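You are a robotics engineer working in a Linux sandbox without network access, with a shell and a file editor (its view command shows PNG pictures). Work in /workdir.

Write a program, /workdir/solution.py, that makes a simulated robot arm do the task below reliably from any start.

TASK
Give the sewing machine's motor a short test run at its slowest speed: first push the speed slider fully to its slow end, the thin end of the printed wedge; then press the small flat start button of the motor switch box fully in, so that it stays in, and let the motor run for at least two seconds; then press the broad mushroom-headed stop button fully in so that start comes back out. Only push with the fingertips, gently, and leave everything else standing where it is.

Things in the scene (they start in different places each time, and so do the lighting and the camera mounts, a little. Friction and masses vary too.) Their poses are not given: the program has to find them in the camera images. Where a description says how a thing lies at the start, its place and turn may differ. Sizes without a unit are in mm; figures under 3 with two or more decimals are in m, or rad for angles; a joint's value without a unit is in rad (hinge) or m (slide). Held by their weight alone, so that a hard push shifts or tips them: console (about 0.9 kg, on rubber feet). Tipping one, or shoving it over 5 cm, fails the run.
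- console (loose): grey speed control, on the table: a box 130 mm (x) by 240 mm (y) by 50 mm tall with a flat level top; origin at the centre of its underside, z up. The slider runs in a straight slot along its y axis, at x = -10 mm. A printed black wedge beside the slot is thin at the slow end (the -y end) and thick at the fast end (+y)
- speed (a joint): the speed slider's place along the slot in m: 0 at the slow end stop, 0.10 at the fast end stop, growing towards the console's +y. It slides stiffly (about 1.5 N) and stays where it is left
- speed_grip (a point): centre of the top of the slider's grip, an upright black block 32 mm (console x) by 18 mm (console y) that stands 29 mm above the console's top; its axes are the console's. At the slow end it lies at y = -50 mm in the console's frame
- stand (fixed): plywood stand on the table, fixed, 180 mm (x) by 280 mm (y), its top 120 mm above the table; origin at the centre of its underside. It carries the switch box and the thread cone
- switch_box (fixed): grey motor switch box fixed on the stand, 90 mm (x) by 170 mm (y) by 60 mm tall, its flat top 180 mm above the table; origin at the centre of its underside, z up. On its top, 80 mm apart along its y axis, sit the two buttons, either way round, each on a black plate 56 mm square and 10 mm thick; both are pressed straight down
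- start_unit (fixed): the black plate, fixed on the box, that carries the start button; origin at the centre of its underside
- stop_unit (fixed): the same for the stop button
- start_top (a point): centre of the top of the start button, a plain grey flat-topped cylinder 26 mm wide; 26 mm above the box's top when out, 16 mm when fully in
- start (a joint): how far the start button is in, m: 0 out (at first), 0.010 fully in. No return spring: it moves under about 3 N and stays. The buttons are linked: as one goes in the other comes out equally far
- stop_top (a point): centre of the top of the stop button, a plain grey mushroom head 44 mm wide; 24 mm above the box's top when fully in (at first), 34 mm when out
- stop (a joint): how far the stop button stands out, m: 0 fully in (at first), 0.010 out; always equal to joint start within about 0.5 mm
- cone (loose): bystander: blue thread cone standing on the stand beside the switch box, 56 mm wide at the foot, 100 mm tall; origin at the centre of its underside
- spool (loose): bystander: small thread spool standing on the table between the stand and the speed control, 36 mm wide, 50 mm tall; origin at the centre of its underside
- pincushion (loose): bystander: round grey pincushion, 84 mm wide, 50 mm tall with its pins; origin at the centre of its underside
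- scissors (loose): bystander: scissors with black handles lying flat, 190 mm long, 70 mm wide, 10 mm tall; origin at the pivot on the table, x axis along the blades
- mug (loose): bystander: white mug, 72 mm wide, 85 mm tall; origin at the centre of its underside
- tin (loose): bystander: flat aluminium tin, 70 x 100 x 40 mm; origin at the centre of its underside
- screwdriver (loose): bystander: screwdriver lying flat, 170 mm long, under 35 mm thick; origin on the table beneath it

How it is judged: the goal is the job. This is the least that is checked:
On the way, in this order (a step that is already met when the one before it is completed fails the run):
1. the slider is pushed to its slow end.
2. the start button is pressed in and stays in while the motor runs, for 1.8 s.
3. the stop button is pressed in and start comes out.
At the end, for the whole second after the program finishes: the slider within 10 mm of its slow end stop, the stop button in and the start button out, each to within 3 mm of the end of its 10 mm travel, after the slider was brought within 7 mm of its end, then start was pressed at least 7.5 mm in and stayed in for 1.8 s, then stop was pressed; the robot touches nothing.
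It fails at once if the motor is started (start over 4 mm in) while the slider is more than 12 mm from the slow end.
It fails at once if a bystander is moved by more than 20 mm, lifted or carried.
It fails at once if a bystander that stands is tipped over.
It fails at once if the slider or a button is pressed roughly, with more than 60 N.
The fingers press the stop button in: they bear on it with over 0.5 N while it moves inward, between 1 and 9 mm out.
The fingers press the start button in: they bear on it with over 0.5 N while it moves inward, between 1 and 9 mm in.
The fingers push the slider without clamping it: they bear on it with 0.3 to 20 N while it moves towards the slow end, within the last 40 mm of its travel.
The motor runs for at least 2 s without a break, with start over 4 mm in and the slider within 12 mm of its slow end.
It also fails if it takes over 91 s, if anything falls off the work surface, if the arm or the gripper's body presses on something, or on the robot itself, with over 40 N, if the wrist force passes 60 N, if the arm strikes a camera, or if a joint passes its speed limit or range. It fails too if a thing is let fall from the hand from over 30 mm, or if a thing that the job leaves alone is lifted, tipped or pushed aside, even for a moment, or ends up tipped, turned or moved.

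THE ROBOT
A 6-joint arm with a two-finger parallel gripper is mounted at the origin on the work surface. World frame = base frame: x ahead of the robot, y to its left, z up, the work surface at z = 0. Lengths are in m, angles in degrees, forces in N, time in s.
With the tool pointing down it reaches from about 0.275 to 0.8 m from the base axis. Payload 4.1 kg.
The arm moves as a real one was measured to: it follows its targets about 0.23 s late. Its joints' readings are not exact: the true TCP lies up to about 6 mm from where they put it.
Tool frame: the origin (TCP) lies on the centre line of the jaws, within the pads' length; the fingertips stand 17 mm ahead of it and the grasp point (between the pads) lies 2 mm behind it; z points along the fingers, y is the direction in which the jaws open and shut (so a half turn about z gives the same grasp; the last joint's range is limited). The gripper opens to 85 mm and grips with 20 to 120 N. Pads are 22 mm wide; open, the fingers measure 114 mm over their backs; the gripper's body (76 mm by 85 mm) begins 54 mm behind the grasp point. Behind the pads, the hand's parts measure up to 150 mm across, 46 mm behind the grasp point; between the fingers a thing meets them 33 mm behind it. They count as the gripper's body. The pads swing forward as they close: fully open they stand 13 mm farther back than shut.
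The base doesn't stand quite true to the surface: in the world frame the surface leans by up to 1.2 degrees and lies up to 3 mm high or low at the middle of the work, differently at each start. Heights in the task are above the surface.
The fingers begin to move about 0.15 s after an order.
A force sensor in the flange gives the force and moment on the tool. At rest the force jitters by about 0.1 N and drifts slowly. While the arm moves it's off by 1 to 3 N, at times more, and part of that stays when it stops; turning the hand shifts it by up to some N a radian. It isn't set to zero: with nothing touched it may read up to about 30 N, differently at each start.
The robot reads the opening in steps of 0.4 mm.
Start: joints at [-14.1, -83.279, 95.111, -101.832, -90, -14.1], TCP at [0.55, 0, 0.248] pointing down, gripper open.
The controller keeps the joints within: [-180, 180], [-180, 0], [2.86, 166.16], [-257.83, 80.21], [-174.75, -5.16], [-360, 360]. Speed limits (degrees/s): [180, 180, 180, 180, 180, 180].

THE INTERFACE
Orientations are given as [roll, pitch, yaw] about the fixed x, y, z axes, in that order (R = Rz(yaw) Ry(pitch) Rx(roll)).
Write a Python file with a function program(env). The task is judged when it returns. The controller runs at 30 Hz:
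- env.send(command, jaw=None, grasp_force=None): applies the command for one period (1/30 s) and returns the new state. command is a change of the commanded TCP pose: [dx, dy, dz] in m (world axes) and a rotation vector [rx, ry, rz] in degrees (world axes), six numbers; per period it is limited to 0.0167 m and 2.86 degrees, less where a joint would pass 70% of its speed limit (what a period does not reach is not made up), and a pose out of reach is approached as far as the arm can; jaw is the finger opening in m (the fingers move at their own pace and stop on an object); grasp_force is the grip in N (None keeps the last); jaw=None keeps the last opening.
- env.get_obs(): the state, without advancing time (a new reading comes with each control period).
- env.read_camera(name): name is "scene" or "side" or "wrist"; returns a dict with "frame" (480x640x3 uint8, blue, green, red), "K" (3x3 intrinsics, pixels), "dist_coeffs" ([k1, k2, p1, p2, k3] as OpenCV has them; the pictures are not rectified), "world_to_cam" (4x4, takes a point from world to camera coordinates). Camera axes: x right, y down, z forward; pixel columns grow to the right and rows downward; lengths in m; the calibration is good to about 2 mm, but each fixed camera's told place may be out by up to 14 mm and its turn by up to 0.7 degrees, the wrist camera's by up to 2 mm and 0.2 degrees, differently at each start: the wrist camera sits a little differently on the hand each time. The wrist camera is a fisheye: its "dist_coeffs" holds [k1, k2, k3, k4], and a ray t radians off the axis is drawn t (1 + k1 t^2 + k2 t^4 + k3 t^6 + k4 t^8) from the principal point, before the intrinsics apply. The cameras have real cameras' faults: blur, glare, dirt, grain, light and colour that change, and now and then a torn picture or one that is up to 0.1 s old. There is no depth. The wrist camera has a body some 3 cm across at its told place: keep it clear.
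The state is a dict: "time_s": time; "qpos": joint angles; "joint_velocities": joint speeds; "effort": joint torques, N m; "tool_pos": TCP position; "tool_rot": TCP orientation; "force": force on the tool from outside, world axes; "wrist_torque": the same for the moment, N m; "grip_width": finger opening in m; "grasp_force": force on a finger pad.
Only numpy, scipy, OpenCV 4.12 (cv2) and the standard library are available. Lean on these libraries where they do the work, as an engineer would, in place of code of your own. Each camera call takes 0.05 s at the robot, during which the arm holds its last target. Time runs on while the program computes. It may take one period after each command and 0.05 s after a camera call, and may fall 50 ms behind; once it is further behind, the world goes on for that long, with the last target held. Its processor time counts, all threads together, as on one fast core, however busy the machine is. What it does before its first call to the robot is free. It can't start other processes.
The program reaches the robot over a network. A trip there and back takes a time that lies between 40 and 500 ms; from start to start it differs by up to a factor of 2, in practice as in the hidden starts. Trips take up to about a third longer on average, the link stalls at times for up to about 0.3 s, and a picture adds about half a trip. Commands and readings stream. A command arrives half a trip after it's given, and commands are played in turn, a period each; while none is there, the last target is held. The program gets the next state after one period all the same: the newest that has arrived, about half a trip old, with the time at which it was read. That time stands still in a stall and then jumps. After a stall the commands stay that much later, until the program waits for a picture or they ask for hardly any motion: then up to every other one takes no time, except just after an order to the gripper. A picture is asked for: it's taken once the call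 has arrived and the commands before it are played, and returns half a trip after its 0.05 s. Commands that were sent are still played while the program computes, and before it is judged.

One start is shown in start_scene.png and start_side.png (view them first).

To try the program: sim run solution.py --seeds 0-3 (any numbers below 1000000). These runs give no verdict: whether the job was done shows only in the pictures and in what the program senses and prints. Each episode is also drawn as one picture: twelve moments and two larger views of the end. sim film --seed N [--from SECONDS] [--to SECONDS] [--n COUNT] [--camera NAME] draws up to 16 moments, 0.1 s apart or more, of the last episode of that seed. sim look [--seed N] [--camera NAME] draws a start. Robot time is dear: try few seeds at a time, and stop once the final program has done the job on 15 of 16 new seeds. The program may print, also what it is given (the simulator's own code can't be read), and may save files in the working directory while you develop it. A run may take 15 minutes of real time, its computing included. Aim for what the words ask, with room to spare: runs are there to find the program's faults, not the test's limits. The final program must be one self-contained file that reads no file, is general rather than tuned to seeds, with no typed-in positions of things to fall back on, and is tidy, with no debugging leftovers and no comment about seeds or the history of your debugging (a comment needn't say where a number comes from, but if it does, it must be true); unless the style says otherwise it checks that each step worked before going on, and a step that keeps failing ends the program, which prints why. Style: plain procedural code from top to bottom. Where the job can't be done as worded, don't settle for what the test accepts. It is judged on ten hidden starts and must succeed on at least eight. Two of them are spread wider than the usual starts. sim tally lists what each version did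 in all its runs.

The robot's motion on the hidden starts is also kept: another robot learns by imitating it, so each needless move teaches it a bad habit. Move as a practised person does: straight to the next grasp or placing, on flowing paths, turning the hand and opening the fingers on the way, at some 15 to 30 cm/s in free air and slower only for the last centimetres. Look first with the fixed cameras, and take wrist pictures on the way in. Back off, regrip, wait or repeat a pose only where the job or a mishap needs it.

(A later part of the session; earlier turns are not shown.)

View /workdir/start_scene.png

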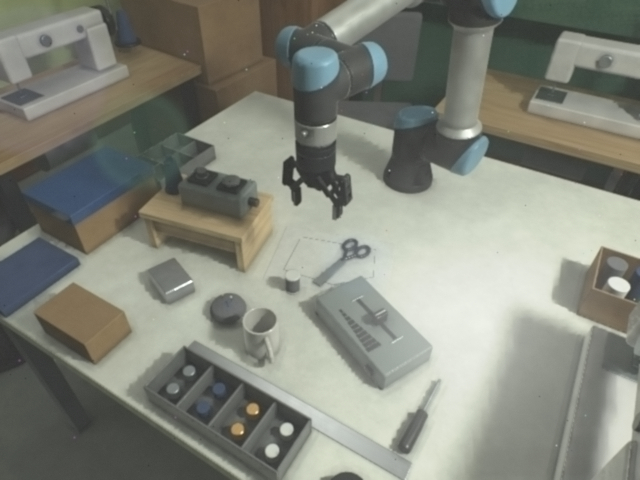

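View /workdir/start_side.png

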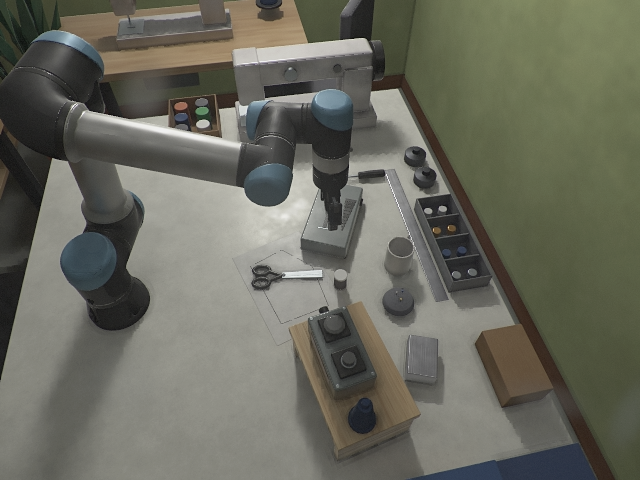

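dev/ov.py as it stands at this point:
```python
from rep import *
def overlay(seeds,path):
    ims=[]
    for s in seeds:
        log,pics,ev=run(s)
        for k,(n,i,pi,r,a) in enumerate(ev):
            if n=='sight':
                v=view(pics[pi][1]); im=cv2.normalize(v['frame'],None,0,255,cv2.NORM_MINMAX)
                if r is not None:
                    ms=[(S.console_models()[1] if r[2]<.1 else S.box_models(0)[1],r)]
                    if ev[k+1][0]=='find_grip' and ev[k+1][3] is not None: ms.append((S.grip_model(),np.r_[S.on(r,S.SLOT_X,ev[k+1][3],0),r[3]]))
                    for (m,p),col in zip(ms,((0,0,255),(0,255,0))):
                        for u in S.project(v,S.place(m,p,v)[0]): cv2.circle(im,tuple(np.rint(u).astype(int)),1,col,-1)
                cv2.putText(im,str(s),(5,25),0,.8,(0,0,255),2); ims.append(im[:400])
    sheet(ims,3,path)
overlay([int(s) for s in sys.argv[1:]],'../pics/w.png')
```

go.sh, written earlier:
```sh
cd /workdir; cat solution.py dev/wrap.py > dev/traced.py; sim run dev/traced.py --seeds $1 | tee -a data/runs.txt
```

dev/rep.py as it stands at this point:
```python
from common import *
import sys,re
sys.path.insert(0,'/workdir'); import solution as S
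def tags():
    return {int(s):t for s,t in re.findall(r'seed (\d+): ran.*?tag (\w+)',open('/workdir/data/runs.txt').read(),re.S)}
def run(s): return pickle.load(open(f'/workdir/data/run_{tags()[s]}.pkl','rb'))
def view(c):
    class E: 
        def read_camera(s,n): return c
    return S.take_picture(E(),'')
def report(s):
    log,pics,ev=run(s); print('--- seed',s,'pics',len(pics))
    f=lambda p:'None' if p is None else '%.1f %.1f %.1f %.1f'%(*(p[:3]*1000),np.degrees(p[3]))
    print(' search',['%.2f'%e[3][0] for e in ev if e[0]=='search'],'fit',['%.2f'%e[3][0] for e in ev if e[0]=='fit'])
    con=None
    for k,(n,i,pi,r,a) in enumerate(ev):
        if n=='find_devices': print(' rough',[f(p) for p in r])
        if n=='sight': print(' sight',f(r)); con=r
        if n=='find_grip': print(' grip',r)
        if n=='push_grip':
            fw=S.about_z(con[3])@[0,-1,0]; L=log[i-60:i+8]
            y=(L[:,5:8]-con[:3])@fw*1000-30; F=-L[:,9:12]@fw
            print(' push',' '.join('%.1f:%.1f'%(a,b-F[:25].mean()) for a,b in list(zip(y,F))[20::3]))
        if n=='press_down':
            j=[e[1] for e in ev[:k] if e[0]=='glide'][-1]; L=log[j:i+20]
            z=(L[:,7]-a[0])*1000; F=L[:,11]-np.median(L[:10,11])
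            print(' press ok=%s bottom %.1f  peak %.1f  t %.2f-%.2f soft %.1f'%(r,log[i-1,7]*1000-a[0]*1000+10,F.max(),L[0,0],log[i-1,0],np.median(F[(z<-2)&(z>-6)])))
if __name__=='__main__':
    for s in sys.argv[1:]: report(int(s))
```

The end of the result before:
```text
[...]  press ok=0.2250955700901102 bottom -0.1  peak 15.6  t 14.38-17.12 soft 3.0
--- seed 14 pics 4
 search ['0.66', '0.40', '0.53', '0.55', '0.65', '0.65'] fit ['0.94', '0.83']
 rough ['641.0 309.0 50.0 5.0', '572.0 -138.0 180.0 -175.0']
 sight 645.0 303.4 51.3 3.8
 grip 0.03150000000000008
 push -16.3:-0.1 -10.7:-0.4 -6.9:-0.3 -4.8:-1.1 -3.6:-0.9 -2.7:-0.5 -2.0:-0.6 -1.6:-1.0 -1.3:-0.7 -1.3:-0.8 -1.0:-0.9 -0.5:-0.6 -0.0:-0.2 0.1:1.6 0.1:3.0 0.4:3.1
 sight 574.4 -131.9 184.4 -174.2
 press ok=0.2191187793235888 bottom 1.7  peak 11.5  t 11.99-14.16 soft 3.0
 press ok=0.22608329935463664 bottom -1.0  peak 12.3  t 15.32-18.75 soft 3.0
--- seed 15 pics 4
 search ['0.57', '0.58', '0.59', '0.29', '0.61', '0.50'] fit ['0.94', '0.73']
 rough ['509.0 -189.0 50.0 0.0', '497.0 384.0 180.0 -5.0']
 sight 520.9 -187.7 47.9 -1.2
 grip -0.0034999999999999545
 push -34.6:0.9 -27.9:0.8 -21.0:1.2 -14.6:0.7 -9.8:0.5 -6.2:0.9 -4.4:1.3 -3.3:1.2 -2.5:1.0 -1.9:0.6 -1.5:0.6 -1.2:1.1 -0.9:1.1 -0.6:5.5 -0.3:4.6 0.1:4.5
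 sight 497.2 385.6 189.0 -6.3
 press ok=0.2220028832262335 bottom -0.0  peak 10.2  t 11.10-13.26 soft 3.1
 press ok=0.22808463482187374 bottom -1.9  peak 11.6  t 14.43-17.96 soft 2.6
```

```bash
cd /workdir; sim film --seed 11 --from 8 --to 14 --n 9 --camera wrist
```

View /workdir/pics/film_42_11.png

```text
picture: /workdir/pics/part_0_11.png
```

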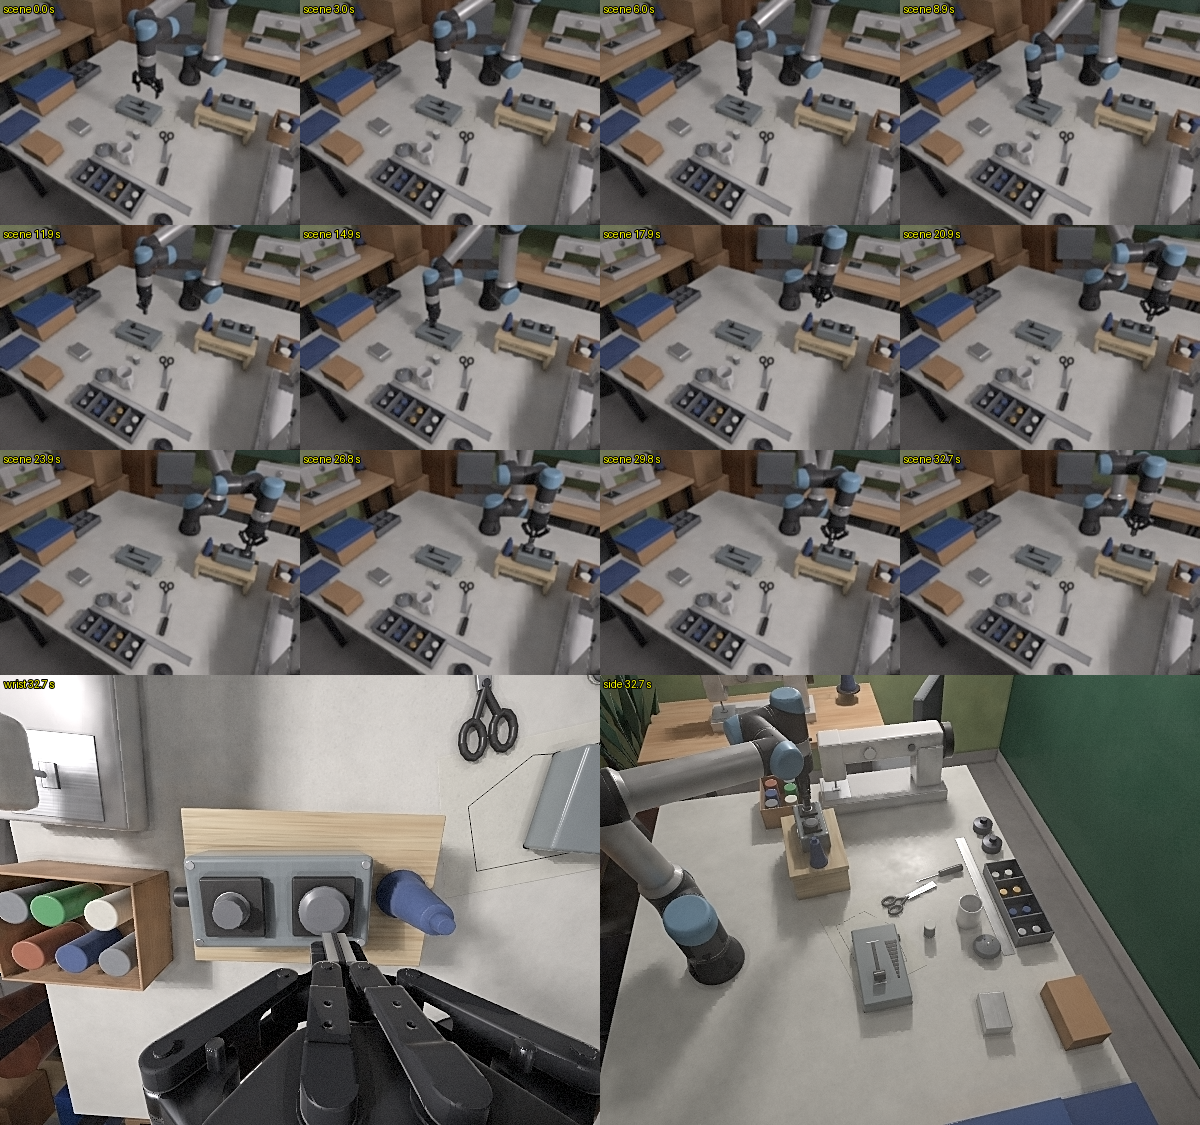

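```bash
cd /workdir; cat solution.py; awk 'length>110' solution.py
```

```text
"""Test-run the sewing machine: slider to slow, press start, wait, press stop.

The fixed cameras find the console and the switch box, a wrist picture on the way in
refines each, and the closed fingertips push by feel for the last millimetres.
Lengths are in m and angles in rad. A pose is [x, y, z, yaw]; for a device it is that of
the centre of its top face.
"""
import cv2
import numpy as np
from scipy.interpolate import BSpline
from scipy.ndimage import convolve1d
from scipy.optimize import least_squares

PERIOD = 1 / 30
TRIES = 3

# Hand
TIP = 0.017                 # closed fingertips ahead of the TCP
PAD_HALF_WIDTH = 0.011
CRUISE_SPEED = 0.25
NEAR_SPEED = 0.15
TURN_SPEED = np.radians(75)
CRUISE_HEIGHT = 0.285       # of the TCP; the fingertips then pass well over the cone

# Console, in its own frame
CONSOLE_HEIGHT = 0.050
SLOT_X = -0.010
SLOW_Y, FAST_Y = -0.050, 0.050
GRIP_HALF_LENGTH = 0.009
GRIP_HEIGHT = 0.029

# Switch box, in its own frame, taken with the start button towards +y
BOX_HEIGHT = 0.180
START_Y, STOP_Y = 0.040, -0.040
START_OUT, STOP_OUT = 0.026, 0.034
TRAVEL = 0.010
RUN_TIME = 2.0

# Centre and half sizes of the part of the table that the arm can work on
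WORK_CENTRE, WORK_HALF = (0.53, 0.0), (0.29, 0.56)
ROUGH_ERROR = 0.046         # how far out a position from the fixed cameras may be


class StepFailed(Exception):
    """A step did not work in any of its tries."""


# ---------------------------------------------------------------- geometry

def about_z(yaw):
    c, s = np.cos(yaw), np.sin(yaw)
    return np.array([[c, -s, 0], [s, c, 0], [0, 0, 1]])


def on(pose, x, y, z):
    """World position of a point given in a device's frame."""
    return pose[:3] + about_z(pose[3]) @ [x, y, z]


def wrap(angle, period=2 * np.pi):
    return (angle + period / 2) % period - period / 2


def project(view, points):
    """Pixels of world points, for whole grids at a time."""
    T, K, k = (np.asarray(view[key]) for key in ("world_to_cam", "K", "dist_coeffs"))
    p = points @ T[:3, :3].T + T[:3, 3]
    xy = p[..., :2] / p[..., 2:]
    r = np.hypot(xy[..., :1], xy[..., 1:]) + 1e-9
    if len(k) == 4:
        t = np.arctan(r)
        xy = xy * t / r * np.polyval([*k[::-1], 1], t * t)
    else:
        xy = xy * np.polyval([k[4], k[1], k[0], 1], r * r)
    return xy * K.diagonal()[:2] + K[:2, 2]


# ---------------------------------------------------------------- edge models
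# A model has a row for each edge point: x, y, its height when seen from behind, its
# height when its wall faces the camera, the normal (nx, ny), and whether the normal
# is known to point to the lighter side.

def line(a, b, top=0.0, foot=0.0, signed=True, step=0.006):
    """A straight edge, lighter on its right."""
    a, b = np.array(a), np.array(b)
    length = np.linalg.norm(b - a)
    count = max(1, round(length / step))
    dx, dy = (b - a) / length
    return [[*(a + (b - a) * (i + 0.5) / count), top, foot, dy, -dx, signed] for i in range(count)]


def polygon(corners, **options):
    """A dark shape, its corners given anticlockwise."""
    return [row for a, b in zip(corners, corners[1:] + corners[:1]) for row in line(a, b, **options)]


def rectangle(x, y, hx, hy, **options):
    return polygon([(x - hx, y - hy), (x + hx, y - hy), (x + hx, y + hy), (x - hx, y + hy)], **options)


def light_disc(y, radius, z, count):
    angles = np.linspace(0, 2 * np.pi, count, endpoint=False)
    return [[radius * c, y + radius * s, z, z, -c, -s, True] for c, s in zip(np.cos(angles), np.sin(angles))]


def console_models():
    """The console's outline for searching, and its print, bar by bar, for fitting."""
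    slot = rectangle(SLOT_X, 0, 0.005, 0.065)
    wedge = polygon([(0.0378, -0.062), (0.0422, -0.062), (0.0576, 0.062), (0.0224, 0.062)])
    rim = rectangle(0, 0, 0.064, 0.119, signed=False, step=0.012)
    bars = [row for i in range(10)
            for row in rectangle(0.040, (i - 4.5) * 0.0124, 0.003 + i * 0.00153, 0.0056, step=0.008)]
    return np.array(slot + wedge + rim), np.array(slot + bars)


def slow_end_part(model):
    """The part of a console model that the hand leaves in view at the end of the push."""
    x, y = model[:, 0], model[:, 1]
    return model[(y < -0.060) | ((y < -0.010) & (abs(x - SLOT_X) > 0.030))]


def box_models(start_in):
    """The switch box for searching, and its plates and buttons alone for fitting."""
    plates = [row for y in (START_Y, STOP_Y)
              for row in rectangle(0, y, 0.0275, 0.0275, top=0.008, step=0.007)]
    buttons = (light_disc(START_Y, 0.013, 0.025 - start_in, 16)
               + light_disc(STOP_Y, 0.0215, 0.017 + start_in, 28))
    rim = rectangle(0, 0, 0.044, 0.084, signed=False, step=0.012)
    return np.array(plates + buttons + rim), np.array(plates + buttons)


def place(model, pose, view):
    """World points and normals of the model's edges as this camera sees them."""
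    R = about_z(pose[3])
    points = model[:, :3] @ R.T + pose[:3]
    normals = model[:, 4:6] @ R[:, :2].T
    facing = ((view["eye"] - points) * normals).sum(axis=1) > 0
    points[facing, 2] = pose[2] + model[facing, 3]
    return points, normals


# ---------------------------------------------------------------- vision

def take_picture(env, name):
    view = dict(env.read_camera(name))
    view["grey"] = cv2.cvtColor(view["frame"], cv2.COLOR_BGR2GRAY).astype(np.float32) + 10
    view["eye"] = np.linalg.inv(view["world_to_cam"])[:3, 3]
    return view


def sample(image, pixels):
    return cv2.remap(image, pixels.astype(np.float32), None, cv2.INTER_LINEAR,
                     borderMode=cv2.BORDER_REPLICATE)


def edge_maps(view, x, y, z):
    """For 12 directions, how surely (-100..100) an edge faces that way on the plane at z."""
    top = np.log(sample(view["grey"], project(view, np.dstack([x, y, np.full_like(x, z)]))))
    gx, gy = cv2.Sobel(top, -1, 1, 0, scale=1 / 8), cv2.Sobel(top, -1, 0, 1, scale=1 / 8)
    strength = cv2.magnitude(gx, gy) + 1e-6
    weight = 100 * strength / (strength + 0.025)
    maps = []
    for angle in np.arange(12, dtype=np.float32) * np.float32(np.pi / 12):
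        match = (gx * np.cos(angle) + gy * np.sin(angle)) / strength
        maps.append((weight * match * np.square(match * match)).astype(np.int16))
    return maps


def search(view, model, centre, half, yaws, cell):
    """Best (score 0..1, pose) of the model over a level rectangle about centre."""
    pad = int(np.hypot(model[:, 0], model[:, 1]).max() / cell) + 2
    nx, ny = (int(h / cell) for h in half)
    x, y = np.meshgrid(centre[0] + cell * np.arange(-nx - pad, nx + pad + 1),
                       centre[1] + cell * np.arange(-ny - pad, ny + pad + 1))
    heights = np.unique(model[:, 2:4])
    layers = [edge_maps(view, x, y, centre[2] + h) for h in heights]
    best = (-np.inf, None)
    for yaw in yaws:
        points, normals = place(model, np.array([*centre, yaw]), view)
        points -= centre
        cells = np.rint(points[:, :2] / cell).astype(int) + pad
        levels = abs(points[:, 2:] - heights).argmin(axis=1)
        directions = np.rint(np.arctan2(normals[:, 1], normals[:, 0]) * 12 / np.pi).astype(int) % 24
        votes = np.zeros((2 * ny + 1, 2 * nx + 1), np.int16)
        for (i, j), level, direction, signed in zip(cells, levels, directions, model[:, 6]):
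            vote = layers[level][direction % 12][j:j + 2 * ny + 1, i:i + 2 * nx + 1]
            if not signed:
                votes += abs(vote)
            elif direction < 12:
                votes += vote
            else:
                votes -= vote
        _, peak, _, (i, j) = cv2.minMaxLoc(votes)
        score = peak / 100 / len(model)
        if score > best[0]:
            best = (score, np.array([x[0, i + pad], y[j + pad, 0], centre[2], yaw]))
    return best


def fit(view, model, pose):
    """Fit the pose, height included, to the nearest edges. Returns (share that fits, pose)."""
    grey = cv2.GaussianBlur(view["grey"], (0, 0), 0.7)
    guess = np.append(pose, 0.0)    # the last unknown is how far blur spreads the dark shapes

    def edges(unknowns):
        points, normals = place(model, unknowns, view)
        return points + unknowns[4] * normals, normals

    for reach in (0.005, 0.004, 0.0025, 0.0015):
        points, normals = edges(guess)
        offsets = np.linspace(-reach, reach, 25)
        pixels = project(view, points[:, None] + offsets[:, None] * normals[:, None])
        profiles = sample(grey, pixels)
        slopes = np.gradient(profiles, offsets * 1000, axis=1) / profiles.mean(axis=1, keepdims=True)
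        peaks = slopes.argmax(axis=1)
        seen = (slopes.max(axis=1) > 0.03) & (peaks > 0) & (peaks < len(offsets) - 1)
        if seen.sum() < 10:
            return 0.0, pose
        found = pixels[np.arange(len(model)), peaks]
        along = project(view, points + 0.001 * np.cross(normals, [0, 0, 1])) - project(view, points)
        across = along[:, ::-1] * [1, -1] / np.linalg.norm(along, axis=1, keepdims=True)
        result = least_squares(lambda u: ((project(view, edges(u)[0]) - found) * across).sum(axis=1)[seen],
                               guess, loss="cauchy", f_scale=500 * reach, x_scale=[1, 1, 1, 10, 1], max_nfev=15)
        guess = result.x
    return (abs(result.fun) < 1.5).sum() / len(model), guess[:4]


def find_devices(env, *devices):
    """Rough poses, from the fixed cameras, of devices given as (name, models, height)."""
    yaws = np.radians(np.arange(-180, 180, 5))
    for _ in range(TRIES):
        views = [take_picture(env, name) for name in ("scene", "side")]
        found = [max((search(view, models[0], (*WORK_CENTRE, height), WORK_HALF, yaws, 0.003) for view in views),
                     key=lambda match: match[0]) for _, models, height in devices]
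        missing = [device[0] for device, (score, _) in zip(devices, found) if score < 0.42]
        if not missing:
            return [pose for _, pose in found]
    raise StepFailed("the fixed cameras do not show the " + " or the ".join(missing))


def sight(env, models, rough, within, turns=(0.0,)):
    """A device's exact pose near rough and the wrist picture it came from, or (None, None)."""
    yaws = [rough[3] + turn + offset for turn in turns for offset in np.radians(np.arange(-8, 9, 2))]
    for _ in range(TRIES):
        view = take_picture(env, "wrist")
        _, pose = search(view, models[0], rough[:3], (within, within), yaws, 0.002)
        share, pose = fit(view, models[1], pose)
        if share > 0.5 and abs(pose[2] - rough[2]) < 0.020:
            return pose, view
    return None, None


def find_grip(view, console):
    """The grip's y on the console, by the white stripe across its black top, or None."""
    x, y = np.meshgrid(SLOT_X + np.linspace(-0.011, 0.011, 12), np.arange(SLOW_Y - 0.010, FAST_Y + 0.010, 0.0005))
    points = np.dstack([x, y, np.full_like(x, GRIP_HEIGHT)]) @ about_z(console[3]).T + console[:3]
    profile = np.log(sample(view["grey"], project(view, points))).mean(axis=1)
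    windows = np.lib.stride_tricks.sliding_window_view(profile, 25)
    flanks = np.maximum(windows[:, :7].mean(axis=1), windows[:, -7:].mean(axis=1))
    contrast = windows[:, 11:14].mean(axis=1) - flanks
    return y[contrast.argmax() + 12, 0] if contrast.max() > 0.25 else None


# ---------------------------------------------------------------- motion
# arm is a dict: the env, the commanded pose ("target") and the newest state.

def command(arm, target):
    """Command a TCP pose, fingers shut, for one period. Returns whether the state is new."""
    change = target - arm["target"]
    before = arm["state"]["time_s"]
    arm["state"] = arm["env"].send([*change[:3], 0, 0, np.degrees(change[3])], jaw=0.0)
    arm["target"] = np.array(target)
    return arm["state"]["time_s"] > before


def hold(arm, seconds):
    for _ in range(round(seconds / PERIOD)):
        command(arm, arm["target"])


def glide(arm, yaw, *legs):
    """Run through legs, each (speed, control points of a curve), without stopping between.

    The hand turns to yaw along the first leg.
    """
    poses = [arm["target"]]
    for speed, controls in legs:
        begin = poses[-1]
        controls = np.array([begin[:3], *controls])
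        degree = min(2, len(controls) - 1)
        knots = np.pad(np.linspace(0, 1, len(controls) - degree + 1), degree, mode="edge")
        curve = BSpline(knots, controls, degree)
        fine = np.linspace(0, 1, 200)
        distance = np.append(0, np.linalg.norm(np.diff(curve(fine), axis=0), axis=1).cumsum())
        duration = max(distance[-1] / speed, abs(yaw - begin[3]) / TURN_SPEED, PERIOD)
        shares = np.linspace(0, 1, int(np.ceil(duration / PERIOD)) + 1)[1:]
        points = curve(np.interp(shares * distance[-1], distance, fine))
        poses.extend(np.column_stack([points, begin[3] + shares * (yaw - begin[3])]))
    window = np.hanning(15)[1:-1]
    padded = np.pad(poses, ((5, 6), (0, 0)), mode="edge")
    for pose in convolve1d(padded, window / window.sum(), axis=0, mode="nearest"):
        command(arm, pose)


def cruise(arm, goal, yaw):
    """Arc over everything on the table to goal, and let the arm catch up for a picture."""
    here = arm["target"][:3]
    shares = (0.0, 0.55) if here[2] < goal[2] else (0.12, 0.9)    # climb early, come down late
    over = [[*(here + share * (goal - here))[:2], CRUISE_HEIGHT] for share in shares]
    glide(arm, yaw, (CRUISE_SPEED, [*over, goal]))
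    hold(arm, 0.15)


def advance(arm, direction, speed, sure, lead, limit):
    """One period along direction, never past limit. Returns whether the state is new.

    Past sure the command stays at most lead ahead of the arm, which bounds the force and
    the overrun however late the readings come.
    """
    at = arm["target"][:3] @ direction
    goal = min(at + speed * PERIOD, max(sure, arm["state"]["tool_pos"] @ direction + lead), limit)
    return command(arm, arm["target"] + np.append(max(goal - at, 0) * direction, 0))


def lift(arm, height):
    glide(arm, arm["target"][3], (NEAR_SPEED, [arm["target"][:3] + [0, 0, height]]))


# ---------------------------------------------------------------- the slider

def push_yaw(console):
    """The hand's yaw that puts the flat side of the pads, and the camera, towards slow."""
    return wrap(console[3] - np.pi / 2)


def push_grip(arm, console, grip_y):
    """Come down behind the grip and push it to the slow end. Returns whether the stop was felt."""
    forward = about_z(console[3]) @ [0, -1, 0]
    height = TIP + 0.012
    touch = GRIP_HALF_LENGTH + PAD_HALF_WIDTH
    behind = grip_y + touch + 0.014
    end = on(console, SLOT_X, SLOW_Y + touch, height)
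    glide(arm, push_yaw(console),
          (NEAR_SPEED, [on(console, SLOT_X, behind, height + 0.05), on(console, SLOT_X, behind, height)]),
          (0.07, [end - 0.003 * forward]))

    # The console itself slides at little more force than the slider, so creep.
    end = end @ forward
    sliding, latest, felt = [], [], False
    deadline = arm["state"]["time_s"] + 6
    while not felt and arm["state"]["time_s"] < deadline:
        if not advance(arm, forward, 0.006, end - 0.001, 0.002, end + 0.0035):
            continue
        at = arm["state"]["tool_pos"] @ forward
        latest = latest[-1:] + [-arm["state"]["force"] @ forward]
        if at > end + 0.0025:
            break
        if at < end - 0.003 or len(sliding) < 3:
            sliding.append(latest[-1])
        else:
            felt = min(latest) > np.median(sliding[-10:]) + 1.0
    ahead = (arm["target"][:3] - arm["state"]["tool_pos"]) @ forward
    command(arm, arm["target"] - np.append((ahead + 0.001) * forward, 0))
    return felt


def sight_slider(env, models, rough, within):
    """The console's exact pose and the grip's y on it; each None if it does not show."""
    console, view = sight(env, models, rough, within)
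    return console, None if console is None else find_grip(view, console)


def set_slowest(arm, console):
    """Bring the slider to its slow end; the end stop must be felt, or the grip seen there."""
    env, models = arm["env"], console_models()
    for _ in range(TRIES):
        if console is None:
            console, = find_devices(env, ("console", models, CONSOLE_HEIGHT))
        cruise(arm, on(console, SLOT_X, 0.045, 0.14), push_yaw(console))
        console, grip_y = sight_slider(env, models, console, ROUGH_ERROR)
        if grip_y is None:
            why = "the wrist camera does not show the slider"
            continue
        if push_grip(arm, console, grip_y):
            print("The slider is at its slow end: the stop was felt.")
            return
        _, grip_y = sight_slider(env, [slow_end_part(model) for model in models], console, 0.010)
        if grip_y is not None and grip_y < SLOW_Y + 0.003:
            print("The slider is at its slow end: it is seen there.")
            return
        why = "the slider does not reach its slow end"
        lift(arm, 0.11)
    raise StepFailed(why)


# ---------------------------------------------------------------- the buttons

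def press_yaw(box):
    """The hand's yaw that lays the two buttons side by side in the wrist picture."""
    return wrap(box[3], np.pi)


def sight_box(arm, rough, button_y, start_in):
    """Go over a button and return the switch box's exact pose."""
    env, models = arm["env"], box_models(start_in)
    for attempt in range(TRIES):
        if attempt:
            rough, = find_devices(env, ("switch box", models, BOX_HEIGHT))
        yaw = press_yaw(rough)
        cruise(arm, on(rough, 0, button_y, 0.10) - about_z(yaw) @ [0.015, 0, 0], yaw)
        box, _ = sight(env, models, rough, ROUGH_ERROR, turns=(0.0, np.pi))
        if box is not None:
            return box
    raise StepFailed("the wrist camera does not show the buttons")


def press_down(arm, seen_top):
    """Press the button under the fingertips, which should meet it at TCP height seen_top.

    Returns the TCP height at which it came to a firm stop fully in, or None.
    """
    down = np.array([0.0, 0.0, -1.0])
    z, force = arm["state"]["tool_pos"][2], arm["state"]["force"][2]
    free, latest = [force], [(z, 0.0)] * 4
    last_free = first_touch = None      # TCP heights either side of the button's top
    deadline = arm["state"]["time_s"] + 10
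    while arm["state"]["time_s"] < deadline:
        # Go briskly only as far as the button is sure to give way.
        if first_touch is None:
            sure = max(min(seen_top, z - 0.008), seen_top - TRAVEL + 0.003)
        else:
            sure = max(last_free - 0.0007, seen_top - 0.001) - TRAVEL
        if not advance(arm, down, 0.018, -sure, 0.0012, TRAVEL + 0.007 - seen_top):
            continue
        z, force = arm["state"]["tool_pos"][2], arm["state"]["force"][2]
        near = z < seen_top + 0.005
        if not near:
            free.append(force)
        push = force - np.median(free[-8:])
        latest = latest[1:] + [(z, push)]
        if first_touch is None and near and all(felt > 1.3 for _, felt in latest[1:]):
            last_free, first_touch = latest[0][0], latest[1][0]
        if push > 7.5:
            felt_in = first_touch is not None and first_touch - 0.0015 < z + TRAVEL < last_free + 0.0015
            return z if felt_in or abs(z + TRAVEL - seen_top) < 0.0045 else None
    return None


def press(arm, box, name, button_y, out_height, start_in, not_before=0.0):
    """Press a button fully in, no sooner than not_before.

    Returns the box's pose, its height corrected by where the button stopped.
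    """
    for attempt in range(TRIES):
        if attempt:
            box = sight_box(arm, box, button_y, start_in)
        here, top = arm["target"][:3], on(box, 0, button_y, out_height + TIP)
        clear = box[2] + STOP_OUT + TIP + 0.020
        rise = [[*here[:2], clear]] if here[2] < clear else []
        glide(arm, arm["target"][3], (NEAR_SPEED, [*rise, [*top[:2], clear], top + [0, 0, 0.008]]))
        while arm["state"]["time_s"] < not_before:
            hold(arm, PERIOD)
        bottom = press_down(arm, top[2])
        if bottom is not None:
            print(f"The {name} button is fully in at {arm['state']['time_s']:.1f} s.")
            return box + [0, 0, bottom + TRAVEL - top[2], 0]
    lift(arm, 0.06)
    raise StepFailed(f"the {name} button does not go fully in")


# ---------------------------------------------------------------- the job

def program(env):
    state = env.get_obs()
    arm = {"env": env, "state": state,
           "target": np.append(state["tool_pos"], np.radians(state["tool_rot"][2]))}
    try:
        console, box = find_devices(env, ("console", console_models(), CONSOLE_HEIGHT),
                                    ("switch box", box_models(0.0), BOX_HEIGHT))
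        set_slowest(arm, console)
        box = sight_box(arm, box, START_Y, 0.0)
        box = press(arm, box, "start", START_Y, START_OUT, 0.0)
        press(arm, box, "stop", STOP_Y, STOP_OUT, TRAVEL, not_before=arm["state"]["time_s"] + RUN_TIME)
        lift(arm, 0.06)
        print("Test run done.")
    except StepFailed as failure:
        print(f"Giving up: {failure}.")
                               guess, loss="cauchy", f_scale=500 * reach, x_scale=[1, 1, 1, 10, 1], max_nfev=15)
        found = [max((search(view, models[0], (*WORK_CENTRE, height), WORK_HALF, yaws, 0.003) for view in views),
    x, y = np.meshgrid(SLOT_X + np.linspace(-0.011, 0.011, 12), np.arange(SLOW_Y - 0.010, FAST_Y + 0.010, 0.0005))
```

```bash
cd /workdir; cp solution.py dev/prev.py; python3 - <<'E'
s=open('solution.py').read()
def rep(a,b):
    global s
    assert s.count(a)==1,a
    s=s.replace(a,b)
def between(a,b,new):
    global s
    i=s.index(a); j=s.index(b,i); s=s[:i]+new+s[j:]
between("def project(","# ---------------------------------------------------------------- edge models",'''def project(view, points):
    """Pixels of an array of world points in a view from take_picture."""
    T, K = view["world_to_cam"], view["K"]
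    p = points @ T[:3, :3].T + T[:3, 3]
    xy = p[..., :2] / p[..., 2:]
    if view["fisheye"]:
        return cv2.fisheye.distortPoints(xy.reshape(-1, 1, 2), K, view["dist_coeffs"]).reshape(xy.shape)
    return xy * K.diagonal()[:2] + K[:2, 2]


''')
between("def take_picture(","def sample(",'''def take_picture(env, name):
    """A grey picture with its calibration; those of the fixed cameras are rectified."""
    picture = env.read_camera(name)
    view = {key: np.array(picture[key], float) for key in ("K", "dist_coeffs", "world_to_cam")}
    view["fisheye"] = name == "wrist"
    view["eye"] = np.linalg.inv(view["world_to_cam"])[:3, 3]
    grey = cv2.cvtColor(picture["frame"], cv2.COLOR_BGR2GRAY).astype(np.float32)
    if not view["fisheye"]:
        grey = cv2.undistort(grey, view["K"], view["dist_coeffs"])
    view["grey"] = grey + 10    # keeps brightness ratios calm in the darkest parts
    return view


''')
rep('''guess, loss="cauchy", f_scale=500 * reach, x_scale=[1, 1, 1, 10, 1], max_nfev=15)''',
'''guess, loss="cauchy", f_scale=500 * reach, x_scale=[1, 1, 1, 10, 1],
                               max_nfev=15)''')
rep('''        found = [max((search(view, models[0], (*WORK_CENTRE, height), WORK_HALF, yaws, 0.003) for view in views),
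                     key=lambda match: match[0]) for _, models, height in devices]
        missing = [device[0] for device, (score, _) in zip(devices, found) if score < 0.42]
        if not missing:
            return [pose for _, pose in found]
''','''        poses, missing = [], []
        for name, (outline, _), height in devices:
            matches = [search(view, outline, (*WORK_CENTRE, height), WORK_HALF, yaws, 0.003) for view in views]
            score, pose = max(matches, key=lambda match: match[0])
            poses.append(pose)
            if score < 0.42:
                missing.append(name)
        if not missing:
            return poses
''')
rep('''views = [take_picture(env, name) for name in ("scene", "side")]''','''views = [take_picture(env, camera) for camera in ("scene", "side")]''')
rep('''0.011, 12), np.arange(SLOW''','''0.011, 12),
                       np.arange(SLOW''')
open('solution.py','w').write(s)
E
cd dev; python3 - <<'E'
from rep import *
import prev as P
Y=np.radians(np.arange(-180,180,5))
for s in range(28):
    d=load(s)
    class C:
        def read_camera(_,n): return d[n]
    o=[M.find_devices(C(),('c',M.console_models(),.05),('b',M.box_models(0),.18)) for M in (S,P)]
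    sc=[max(S.search(S.take_picture(C(),n),m,(.53,0,z),S.WORK_HALF,Y,.003)[0] for n in ('scene','side')) for m,z in ((S.console_models()[0],.05),(S.box_models(0)[0],.18))]
    print(s,abs(np.array(o[0])-o[1]).max(0),np.round(sc,2))
X=np.random.rand(5,7,3)*[.2,.2,.1]+[.45,-.1,0]
print(abs(S.project(S.take_picture(C(),'wrist'),X)-P.project(d['wrist'],X)).max())
E
cd ..; sim run solution.py --seeds 1000-1007
```

```text
0 [0. 0. 0. 0.] [0.63 0.55]
1 [0. 0. 0. 0.] [0.68 0.72]
2 [0. 0. 0. 0.] [0.69 0.57]
3 [0. 0. 0. 0.] [0.59 0.63]
4 [0. 0. 0. 0.] [0.67 0.58]
5 [0. 0. 0. 0.] [0.65 0.62]
6 [0. 0. 0. 0.] [0.65 0.56]
7 [0. 0. 0. 0.] [0.7  0.63]
8 [0. 0. 0. 0.] [0.64 0.59]
9 [0. 0. 0. 0.] [0.61 0.52]
10 [0. 0. 0. 0.] [0.64 0.59]
11 [0. 0. 0. 0.] [0.66 0.53]
12 [0. 0. 0. 0.] [0.61 0.58]
13 [0. 0. 0. 0.] [0.68 0.58]
14 [0. 0. 0. 0.] [0.66 0.55]
15 [0. 0. 0. 0.] [0.58 0.59]
16 [0. 0. 0. 0.] [0.56 0.6 ]
17 [0. 0. 0. 0.] [0.64 0.57]
18 [0. 0. 0. 0.] [0.62 0.61]
19 [0. 0. 0. 0.] [0.66 0.62]
20 [0. 0. 0. 0.] [0.66 0.61]
21 [0. 0. 0. 0.] [0.65 0.53]
22 [0. 0. 0. 0.] [0.66 0.65]
23 [0. 0. 0. 0.] [0.66 0.6 ]
24 [0. 0. 0. 0.] [0.65 0.59]
25 [0. 0. 0. 0.] [0.65 0.6 ]
26 [0. 0. 0. 0.] [0.62 0.57]
27 [0. 0. 0. 0.] [0.59 0.55]
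4.499412398217828e-08
seed 1000: ran (27.55 s, 0.62 s of it while the program computed)
  peaks (forces smoothed over 0.04 s; joint_speed as a share of its limit): {'wrist_N': 14.81, 'joint_speed': 0.43}
  printed:
    The slider is at its slow end: the stop was felt.
    The start button is fully in at 20.5 s.
    The stop button is fully in at 25.1 s.
    Test run done.
seed 1001: ran (18.85 s, 0.67 s of it while the program computed)
  peaks (forces smoothed over 0.04 s; joint_speed as a share of its limit): {'wrist_N': 17.88, 'joint_speed': 0.27}
  printed:
    The slider is at its slow end: the stop was felt.
    The start button is fully in at 12.9 s.
    The stop button is fully in at 16.6 s.
    Test run done.
seed 1002: ran (20.19 s, 0.49 s of it while the program computed)
  peaks (forces smoothed over 0.04 s; joint_speed as a share of its limit): {'wrist_N': 12.74, 'joint_speed': 0.46}
  printed:
    The slider is at its slow end: the stop was felt.
    The start button is fully in at 13.5 s.
    The stop button is fully in at 17.9 s.
    Test run done.
seed 1003: ran (18.92 s, 0.49 s of it while the program computed)
  peaks (forces smoothed over 0.04 s; joint_speed as a share of its limit): {'wrist_N': 15.08, 'joint_speed': 0.34}
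  printed:
    The slider is at its slow end: the stop was felt.
    The start button is fully in at 12.6 s.
    The stop button is fully in at 16.7 s.
    Test run done.
seed 1004: ran (20.24 s, 0.66 s of it while the program computed)
  peaks (forces smoothed over 0.04 s; joint_speed as a share of its limit): {'wrist_N': 10.41, 'joint_speed': 0.4}
  printed:
    The slider is at its slow end: the stop was felt.
    The start button is fully in at 13.8 s.
    The stop button is fully in at 17.9 s.
    Test run done.
seed 1005: ran (19.42 s, 0.5 s of it while the program computed)
  peaks (forces smoothed over 0.04 s; joint_speed as a share of its limit): {'wrist_N': 16.43, 'joint_speed': 0.31}
  printed:
    The slider is at its slow end: the stop was felt.
    The start button is fully in at 12.8 s.
    The stop button is fully in at 17.1 s.
    Test run done.
seed 1006: ran (19.35 s, 0.56 s of it while the program computed)
  peaks (forces smoothed over 0.04 s; joint_speed as a share of its limit): {'wrist_N': 13.23, 'joint_speed': 0.49}
  printed:
    The slider is at its slow end: the stop was felt.
    The start button is fully in at 13.0 s.
    The stop button is fully in at 17.0 s.
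    Test run done.
seed 1007: ran (20.04 s, 0.62 s of it while the program computed)
  peaks (forces smoothed over 0.04 s; joint_speed as a share of its limit): {'wrist_N': 10.92, 'joint_speed': 0.45}
  printed:
    The slider is at its slow end: the stop was felt.
    The start button is fully in at 13.6 s.
    The stop button is fully in at 17.7 s.
    Test run done.
seed 1000 drawn, picture: /workdir/pics/film_54_1000.png
seed 1001 drawn, picture: /workdir/pics/film_54_1001.png
seed 1002 drawn, picture: /workdir/pics/film_54_1002.png
seed 1003 drawn, picture: /workdir/pics/film_54_1003.png
seed 1004 drawn, picture: /workdir/pics/film_54_1004.png
seed 1005 drawn, picture: /workdir/pics/film_54_1005.png
seed 1006 drawn, picture: /workdir/pics/film_54_1006.png
seed 1007 drawn, picture: /workdir/pics/film_54_1007.png
8 run
```

```bash
cd /workdir; sed -i "s/return S.take_picture(E(),'')/v=S.take_picture(E(),'wrist'); v['frame']=c['frame']; return v/" dev/rep.py; bash dev/go.sh 1000 | grep -v drawn; cd dev; python3 rep.py 1000; python3 ov.py 1000
```

View /workdir/pics/film_54_1000.png

View /workdir/pics/w.png

```text
seed 1000: ran (27.55 s, 0.62 s of it while the program computed)
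  peaks (forces smoothed over 0.04 s; joint_speed as a share of its limit): {'wrist_N': 14.81, 'joint_speed': 0.43}
  printed:
    The slider is at its slow end: the stop was felt.
    The start button is fully in at 20.5 s.
    The stop button is fully in at 25.1 s.
    Test run done.
    tag ca3c44ce
1 run
--- seed 1000 pics 6
 search ['0.63', '0.35', '0.41', '0.59', '0.59', '0.64', '0.66', '0.61'] fit ['0.73', '0.81', '0.92', '0.75']
 rough ['494.0 321.0 50.0 5.0', '467.0 -156.0 180.0 165.0']
 sight 498.6 344.8 39.9 6.9
 grip 0.02400000000000007
 push -2.1:0.1 -1.6:-0.2 -1.4:-0.1 -1.2:0.1 -0.9:-0.1 -0.4:-0.1 0.1:-0.4 0.4:-0.1 0.7:-0.1 1.1:-0.3 1.5:0.0 1.9:-0.4 2.3:0.3 2.6:-0.0 2.2:-1.6 1.8:-1.4
 sight 499.6 335.3 41.8 6.8
 grip -0.04249999999999999
 sight 500.5 331.5 44.9 6.9
 grip -0.04099999999999999
 push -57.1:0.4 -48.4:-0.2 -40.0:-0.7 -34.1:0.4 -28.8:0.5 -23.7:0.0 -20.0:-0.2 -14.2:0.4 -8.6:2.2 -6.0:2.1 -4.5:1.9 -3.3:1.9 -2.3:2.0 -2.0:4.2 -1.7:4.3 -1.5:4.3
 sight 475.4 -150.0 183.6 163.1
 press ok=0.2169149600638595 bottom 0.3  peak 14.1  t 18.39-20.52 soft 3.8
 press ok=0.22367800554548467 bottom -1.2  peak 14.1  t 21.69-25.06 soft 2.9
Traceback (most recent call last):
  File "/workdir/dev/ov.py", line 16, in <module>
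    overlay([int(s) for s in sys.argv[1:]],'../pics/w.png')
    ~~~~~~~^^^^^^^^^^^^^^^^^^^^^^^^^^^^^^^^^^^^^^^^^^^^^^^^
  File "/workdir/dev/ov.py", line 11, in overlay
    if ev[k+1][0]=='find_grip' and ev[k+1][3] is not None: ms.append((S.grip_model(),np.r_[S.on(r,S.SLOT_X,ev[k+1][3],0),r[3]]))
                                                                      ^^^^^^^^^^^^
AttributeError: module 'solution' has no attribute 'grip_model'
```

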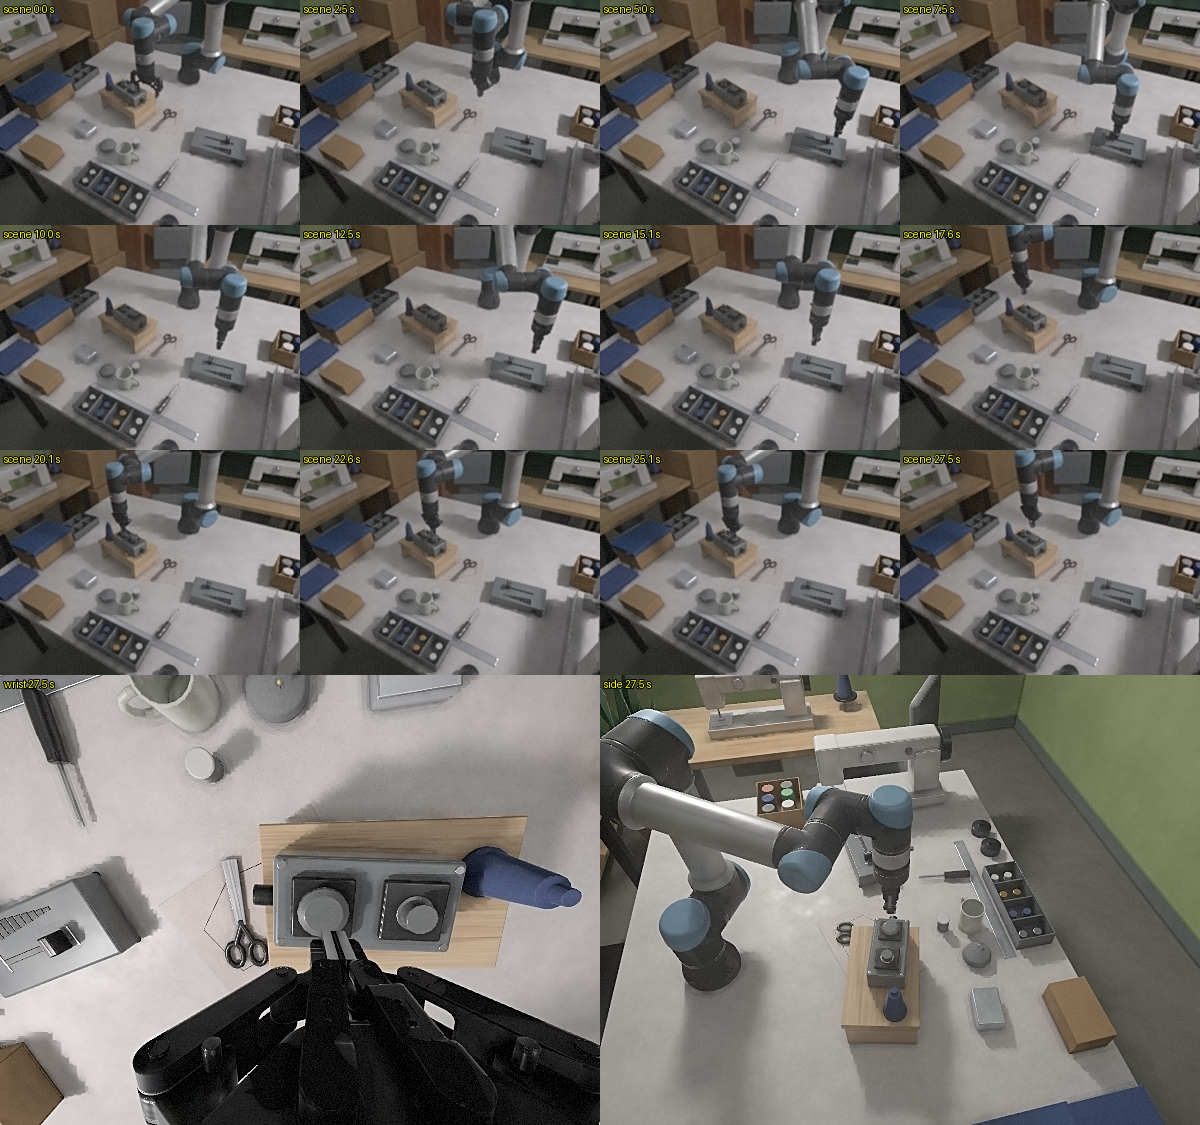

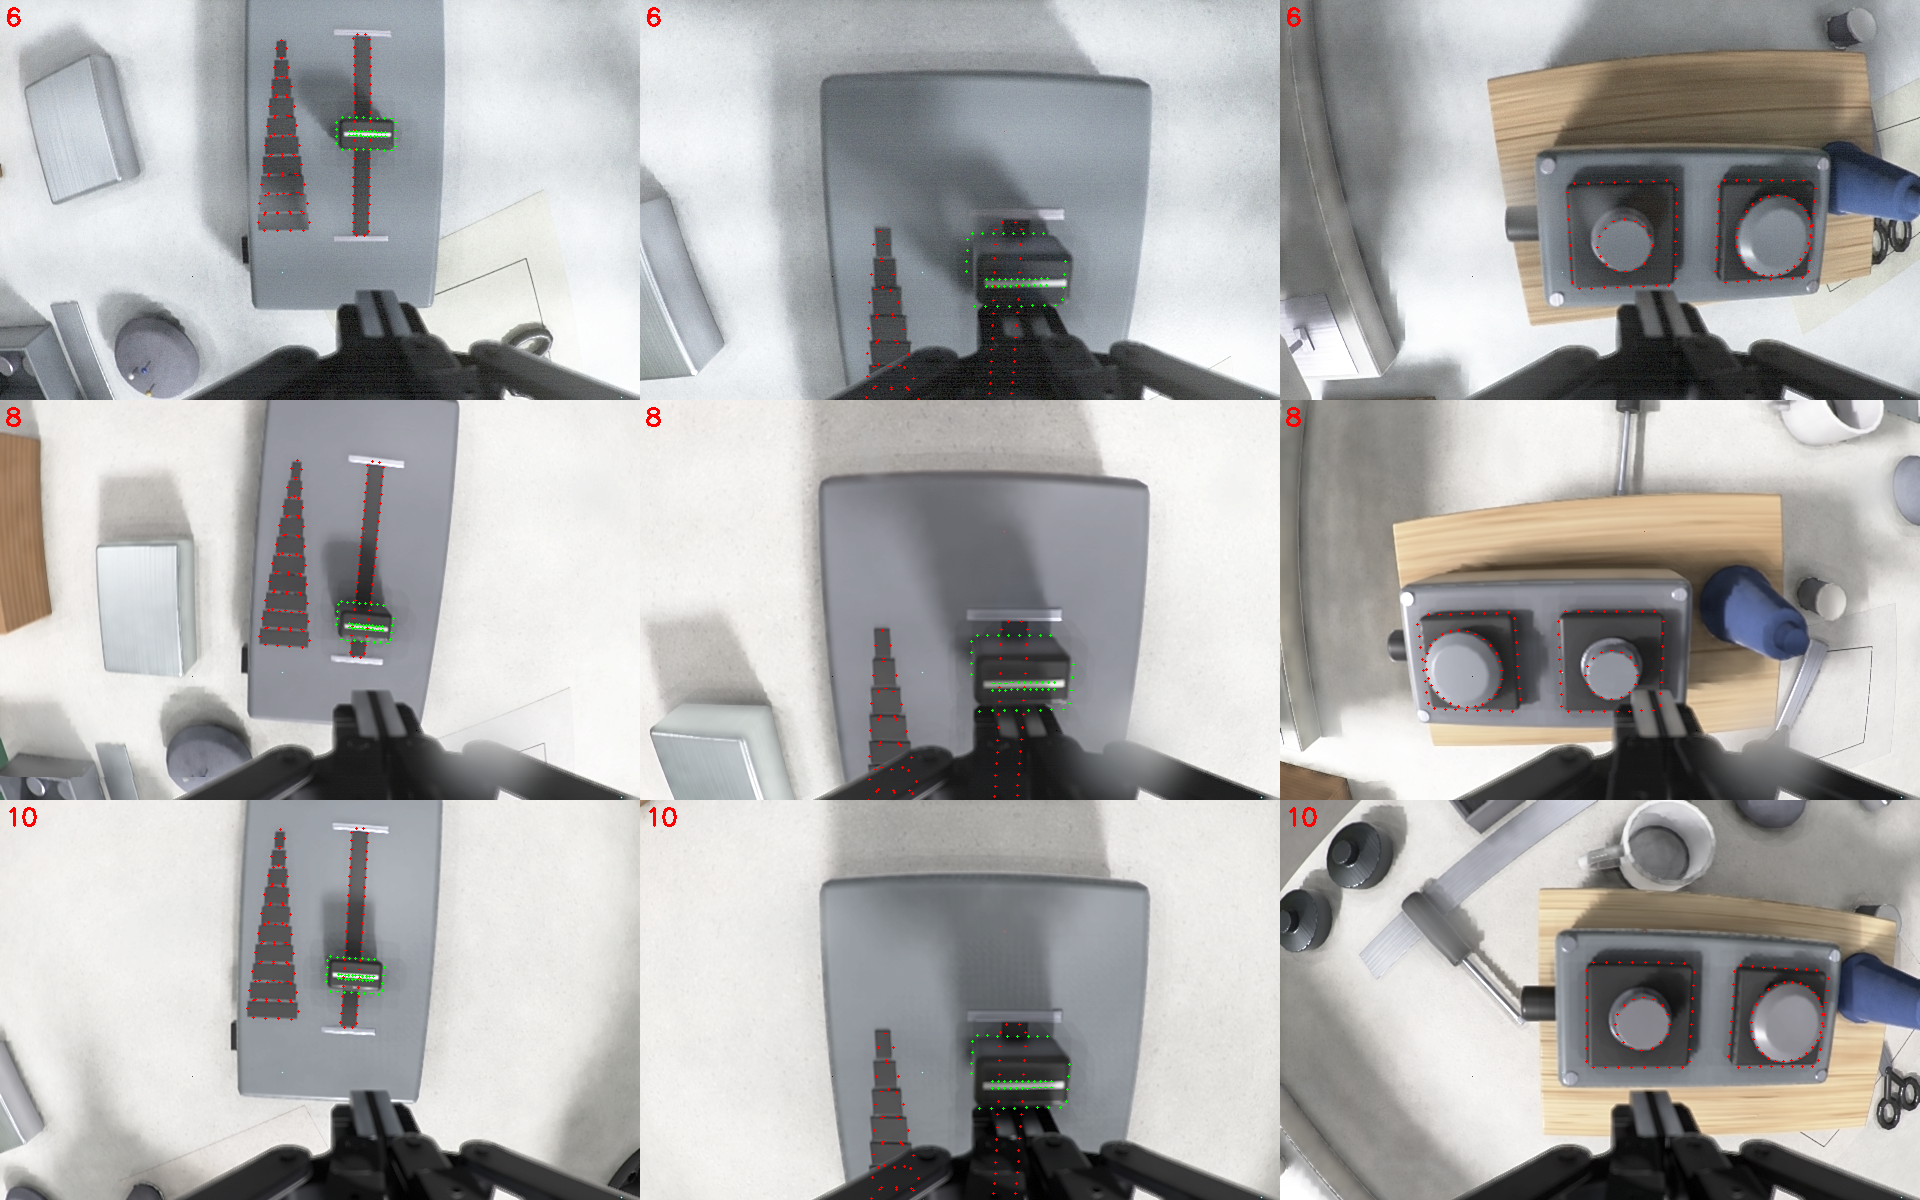

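```bash
cd /workdir/dev; sed -i '/grip_model/d' ov.py; python3 ov.py 1000; python3 - <<'E'
from rep import *
log,pics,ev=run(1000)
for e in ev[:12]: print(e[0],e[3])
print(log[pics[2][2]-1],np.linalg.inv(pics[2][1]['world_to_cam'])[:3,3],log[pics[2][2]])
E
```

View /workdir/pics/w.png

```text
search (0.6329559748427673, array([0.494 , 0.321 , 0.05  , 0.0873]))
search (0.3507547169811321, array([ 0.494 , -0.099 ,  0.05  ,  2.8798]))
search (0.40726666666666667, array([ 0.464 , -0.171 ,  0.18  ,  2.7925]))
search (0.5906666666666667, array([ 0.467 , -0.156 ,  0.18  ,  2.8798]))
find_devices [array([0.494 , 0.321 , 0.05  , 0.0873]), array([ 0.467 , -0.156 ,  0.18  ,  2.8798])]
glide None
search (0.5893081761006289, array([0.5   , 0.337 , 0.05  , 0.1222]))
fit (np.float64(0.7288135593220338), array([0.4986, 0.3448, 0.0399, 0.1204]))
sight [0.4986 0.3448 0.0399 0.1204]
find_grip 0.02400000000000007
glide None
push_grip False
[  3.45     0.4801   0.365    0.19   -85.0007   0.4847   0.3457   0.2174 -77.8773  -7.0723  -7.0301  -7.0474] [0.5092 0.2947 0.3206] [  3.8417   0.4801   0.365    0.19   -85.0002   0.4803   0.364    0.1914 -84.6029  -7.4024  -7.561   -7.7083]
```

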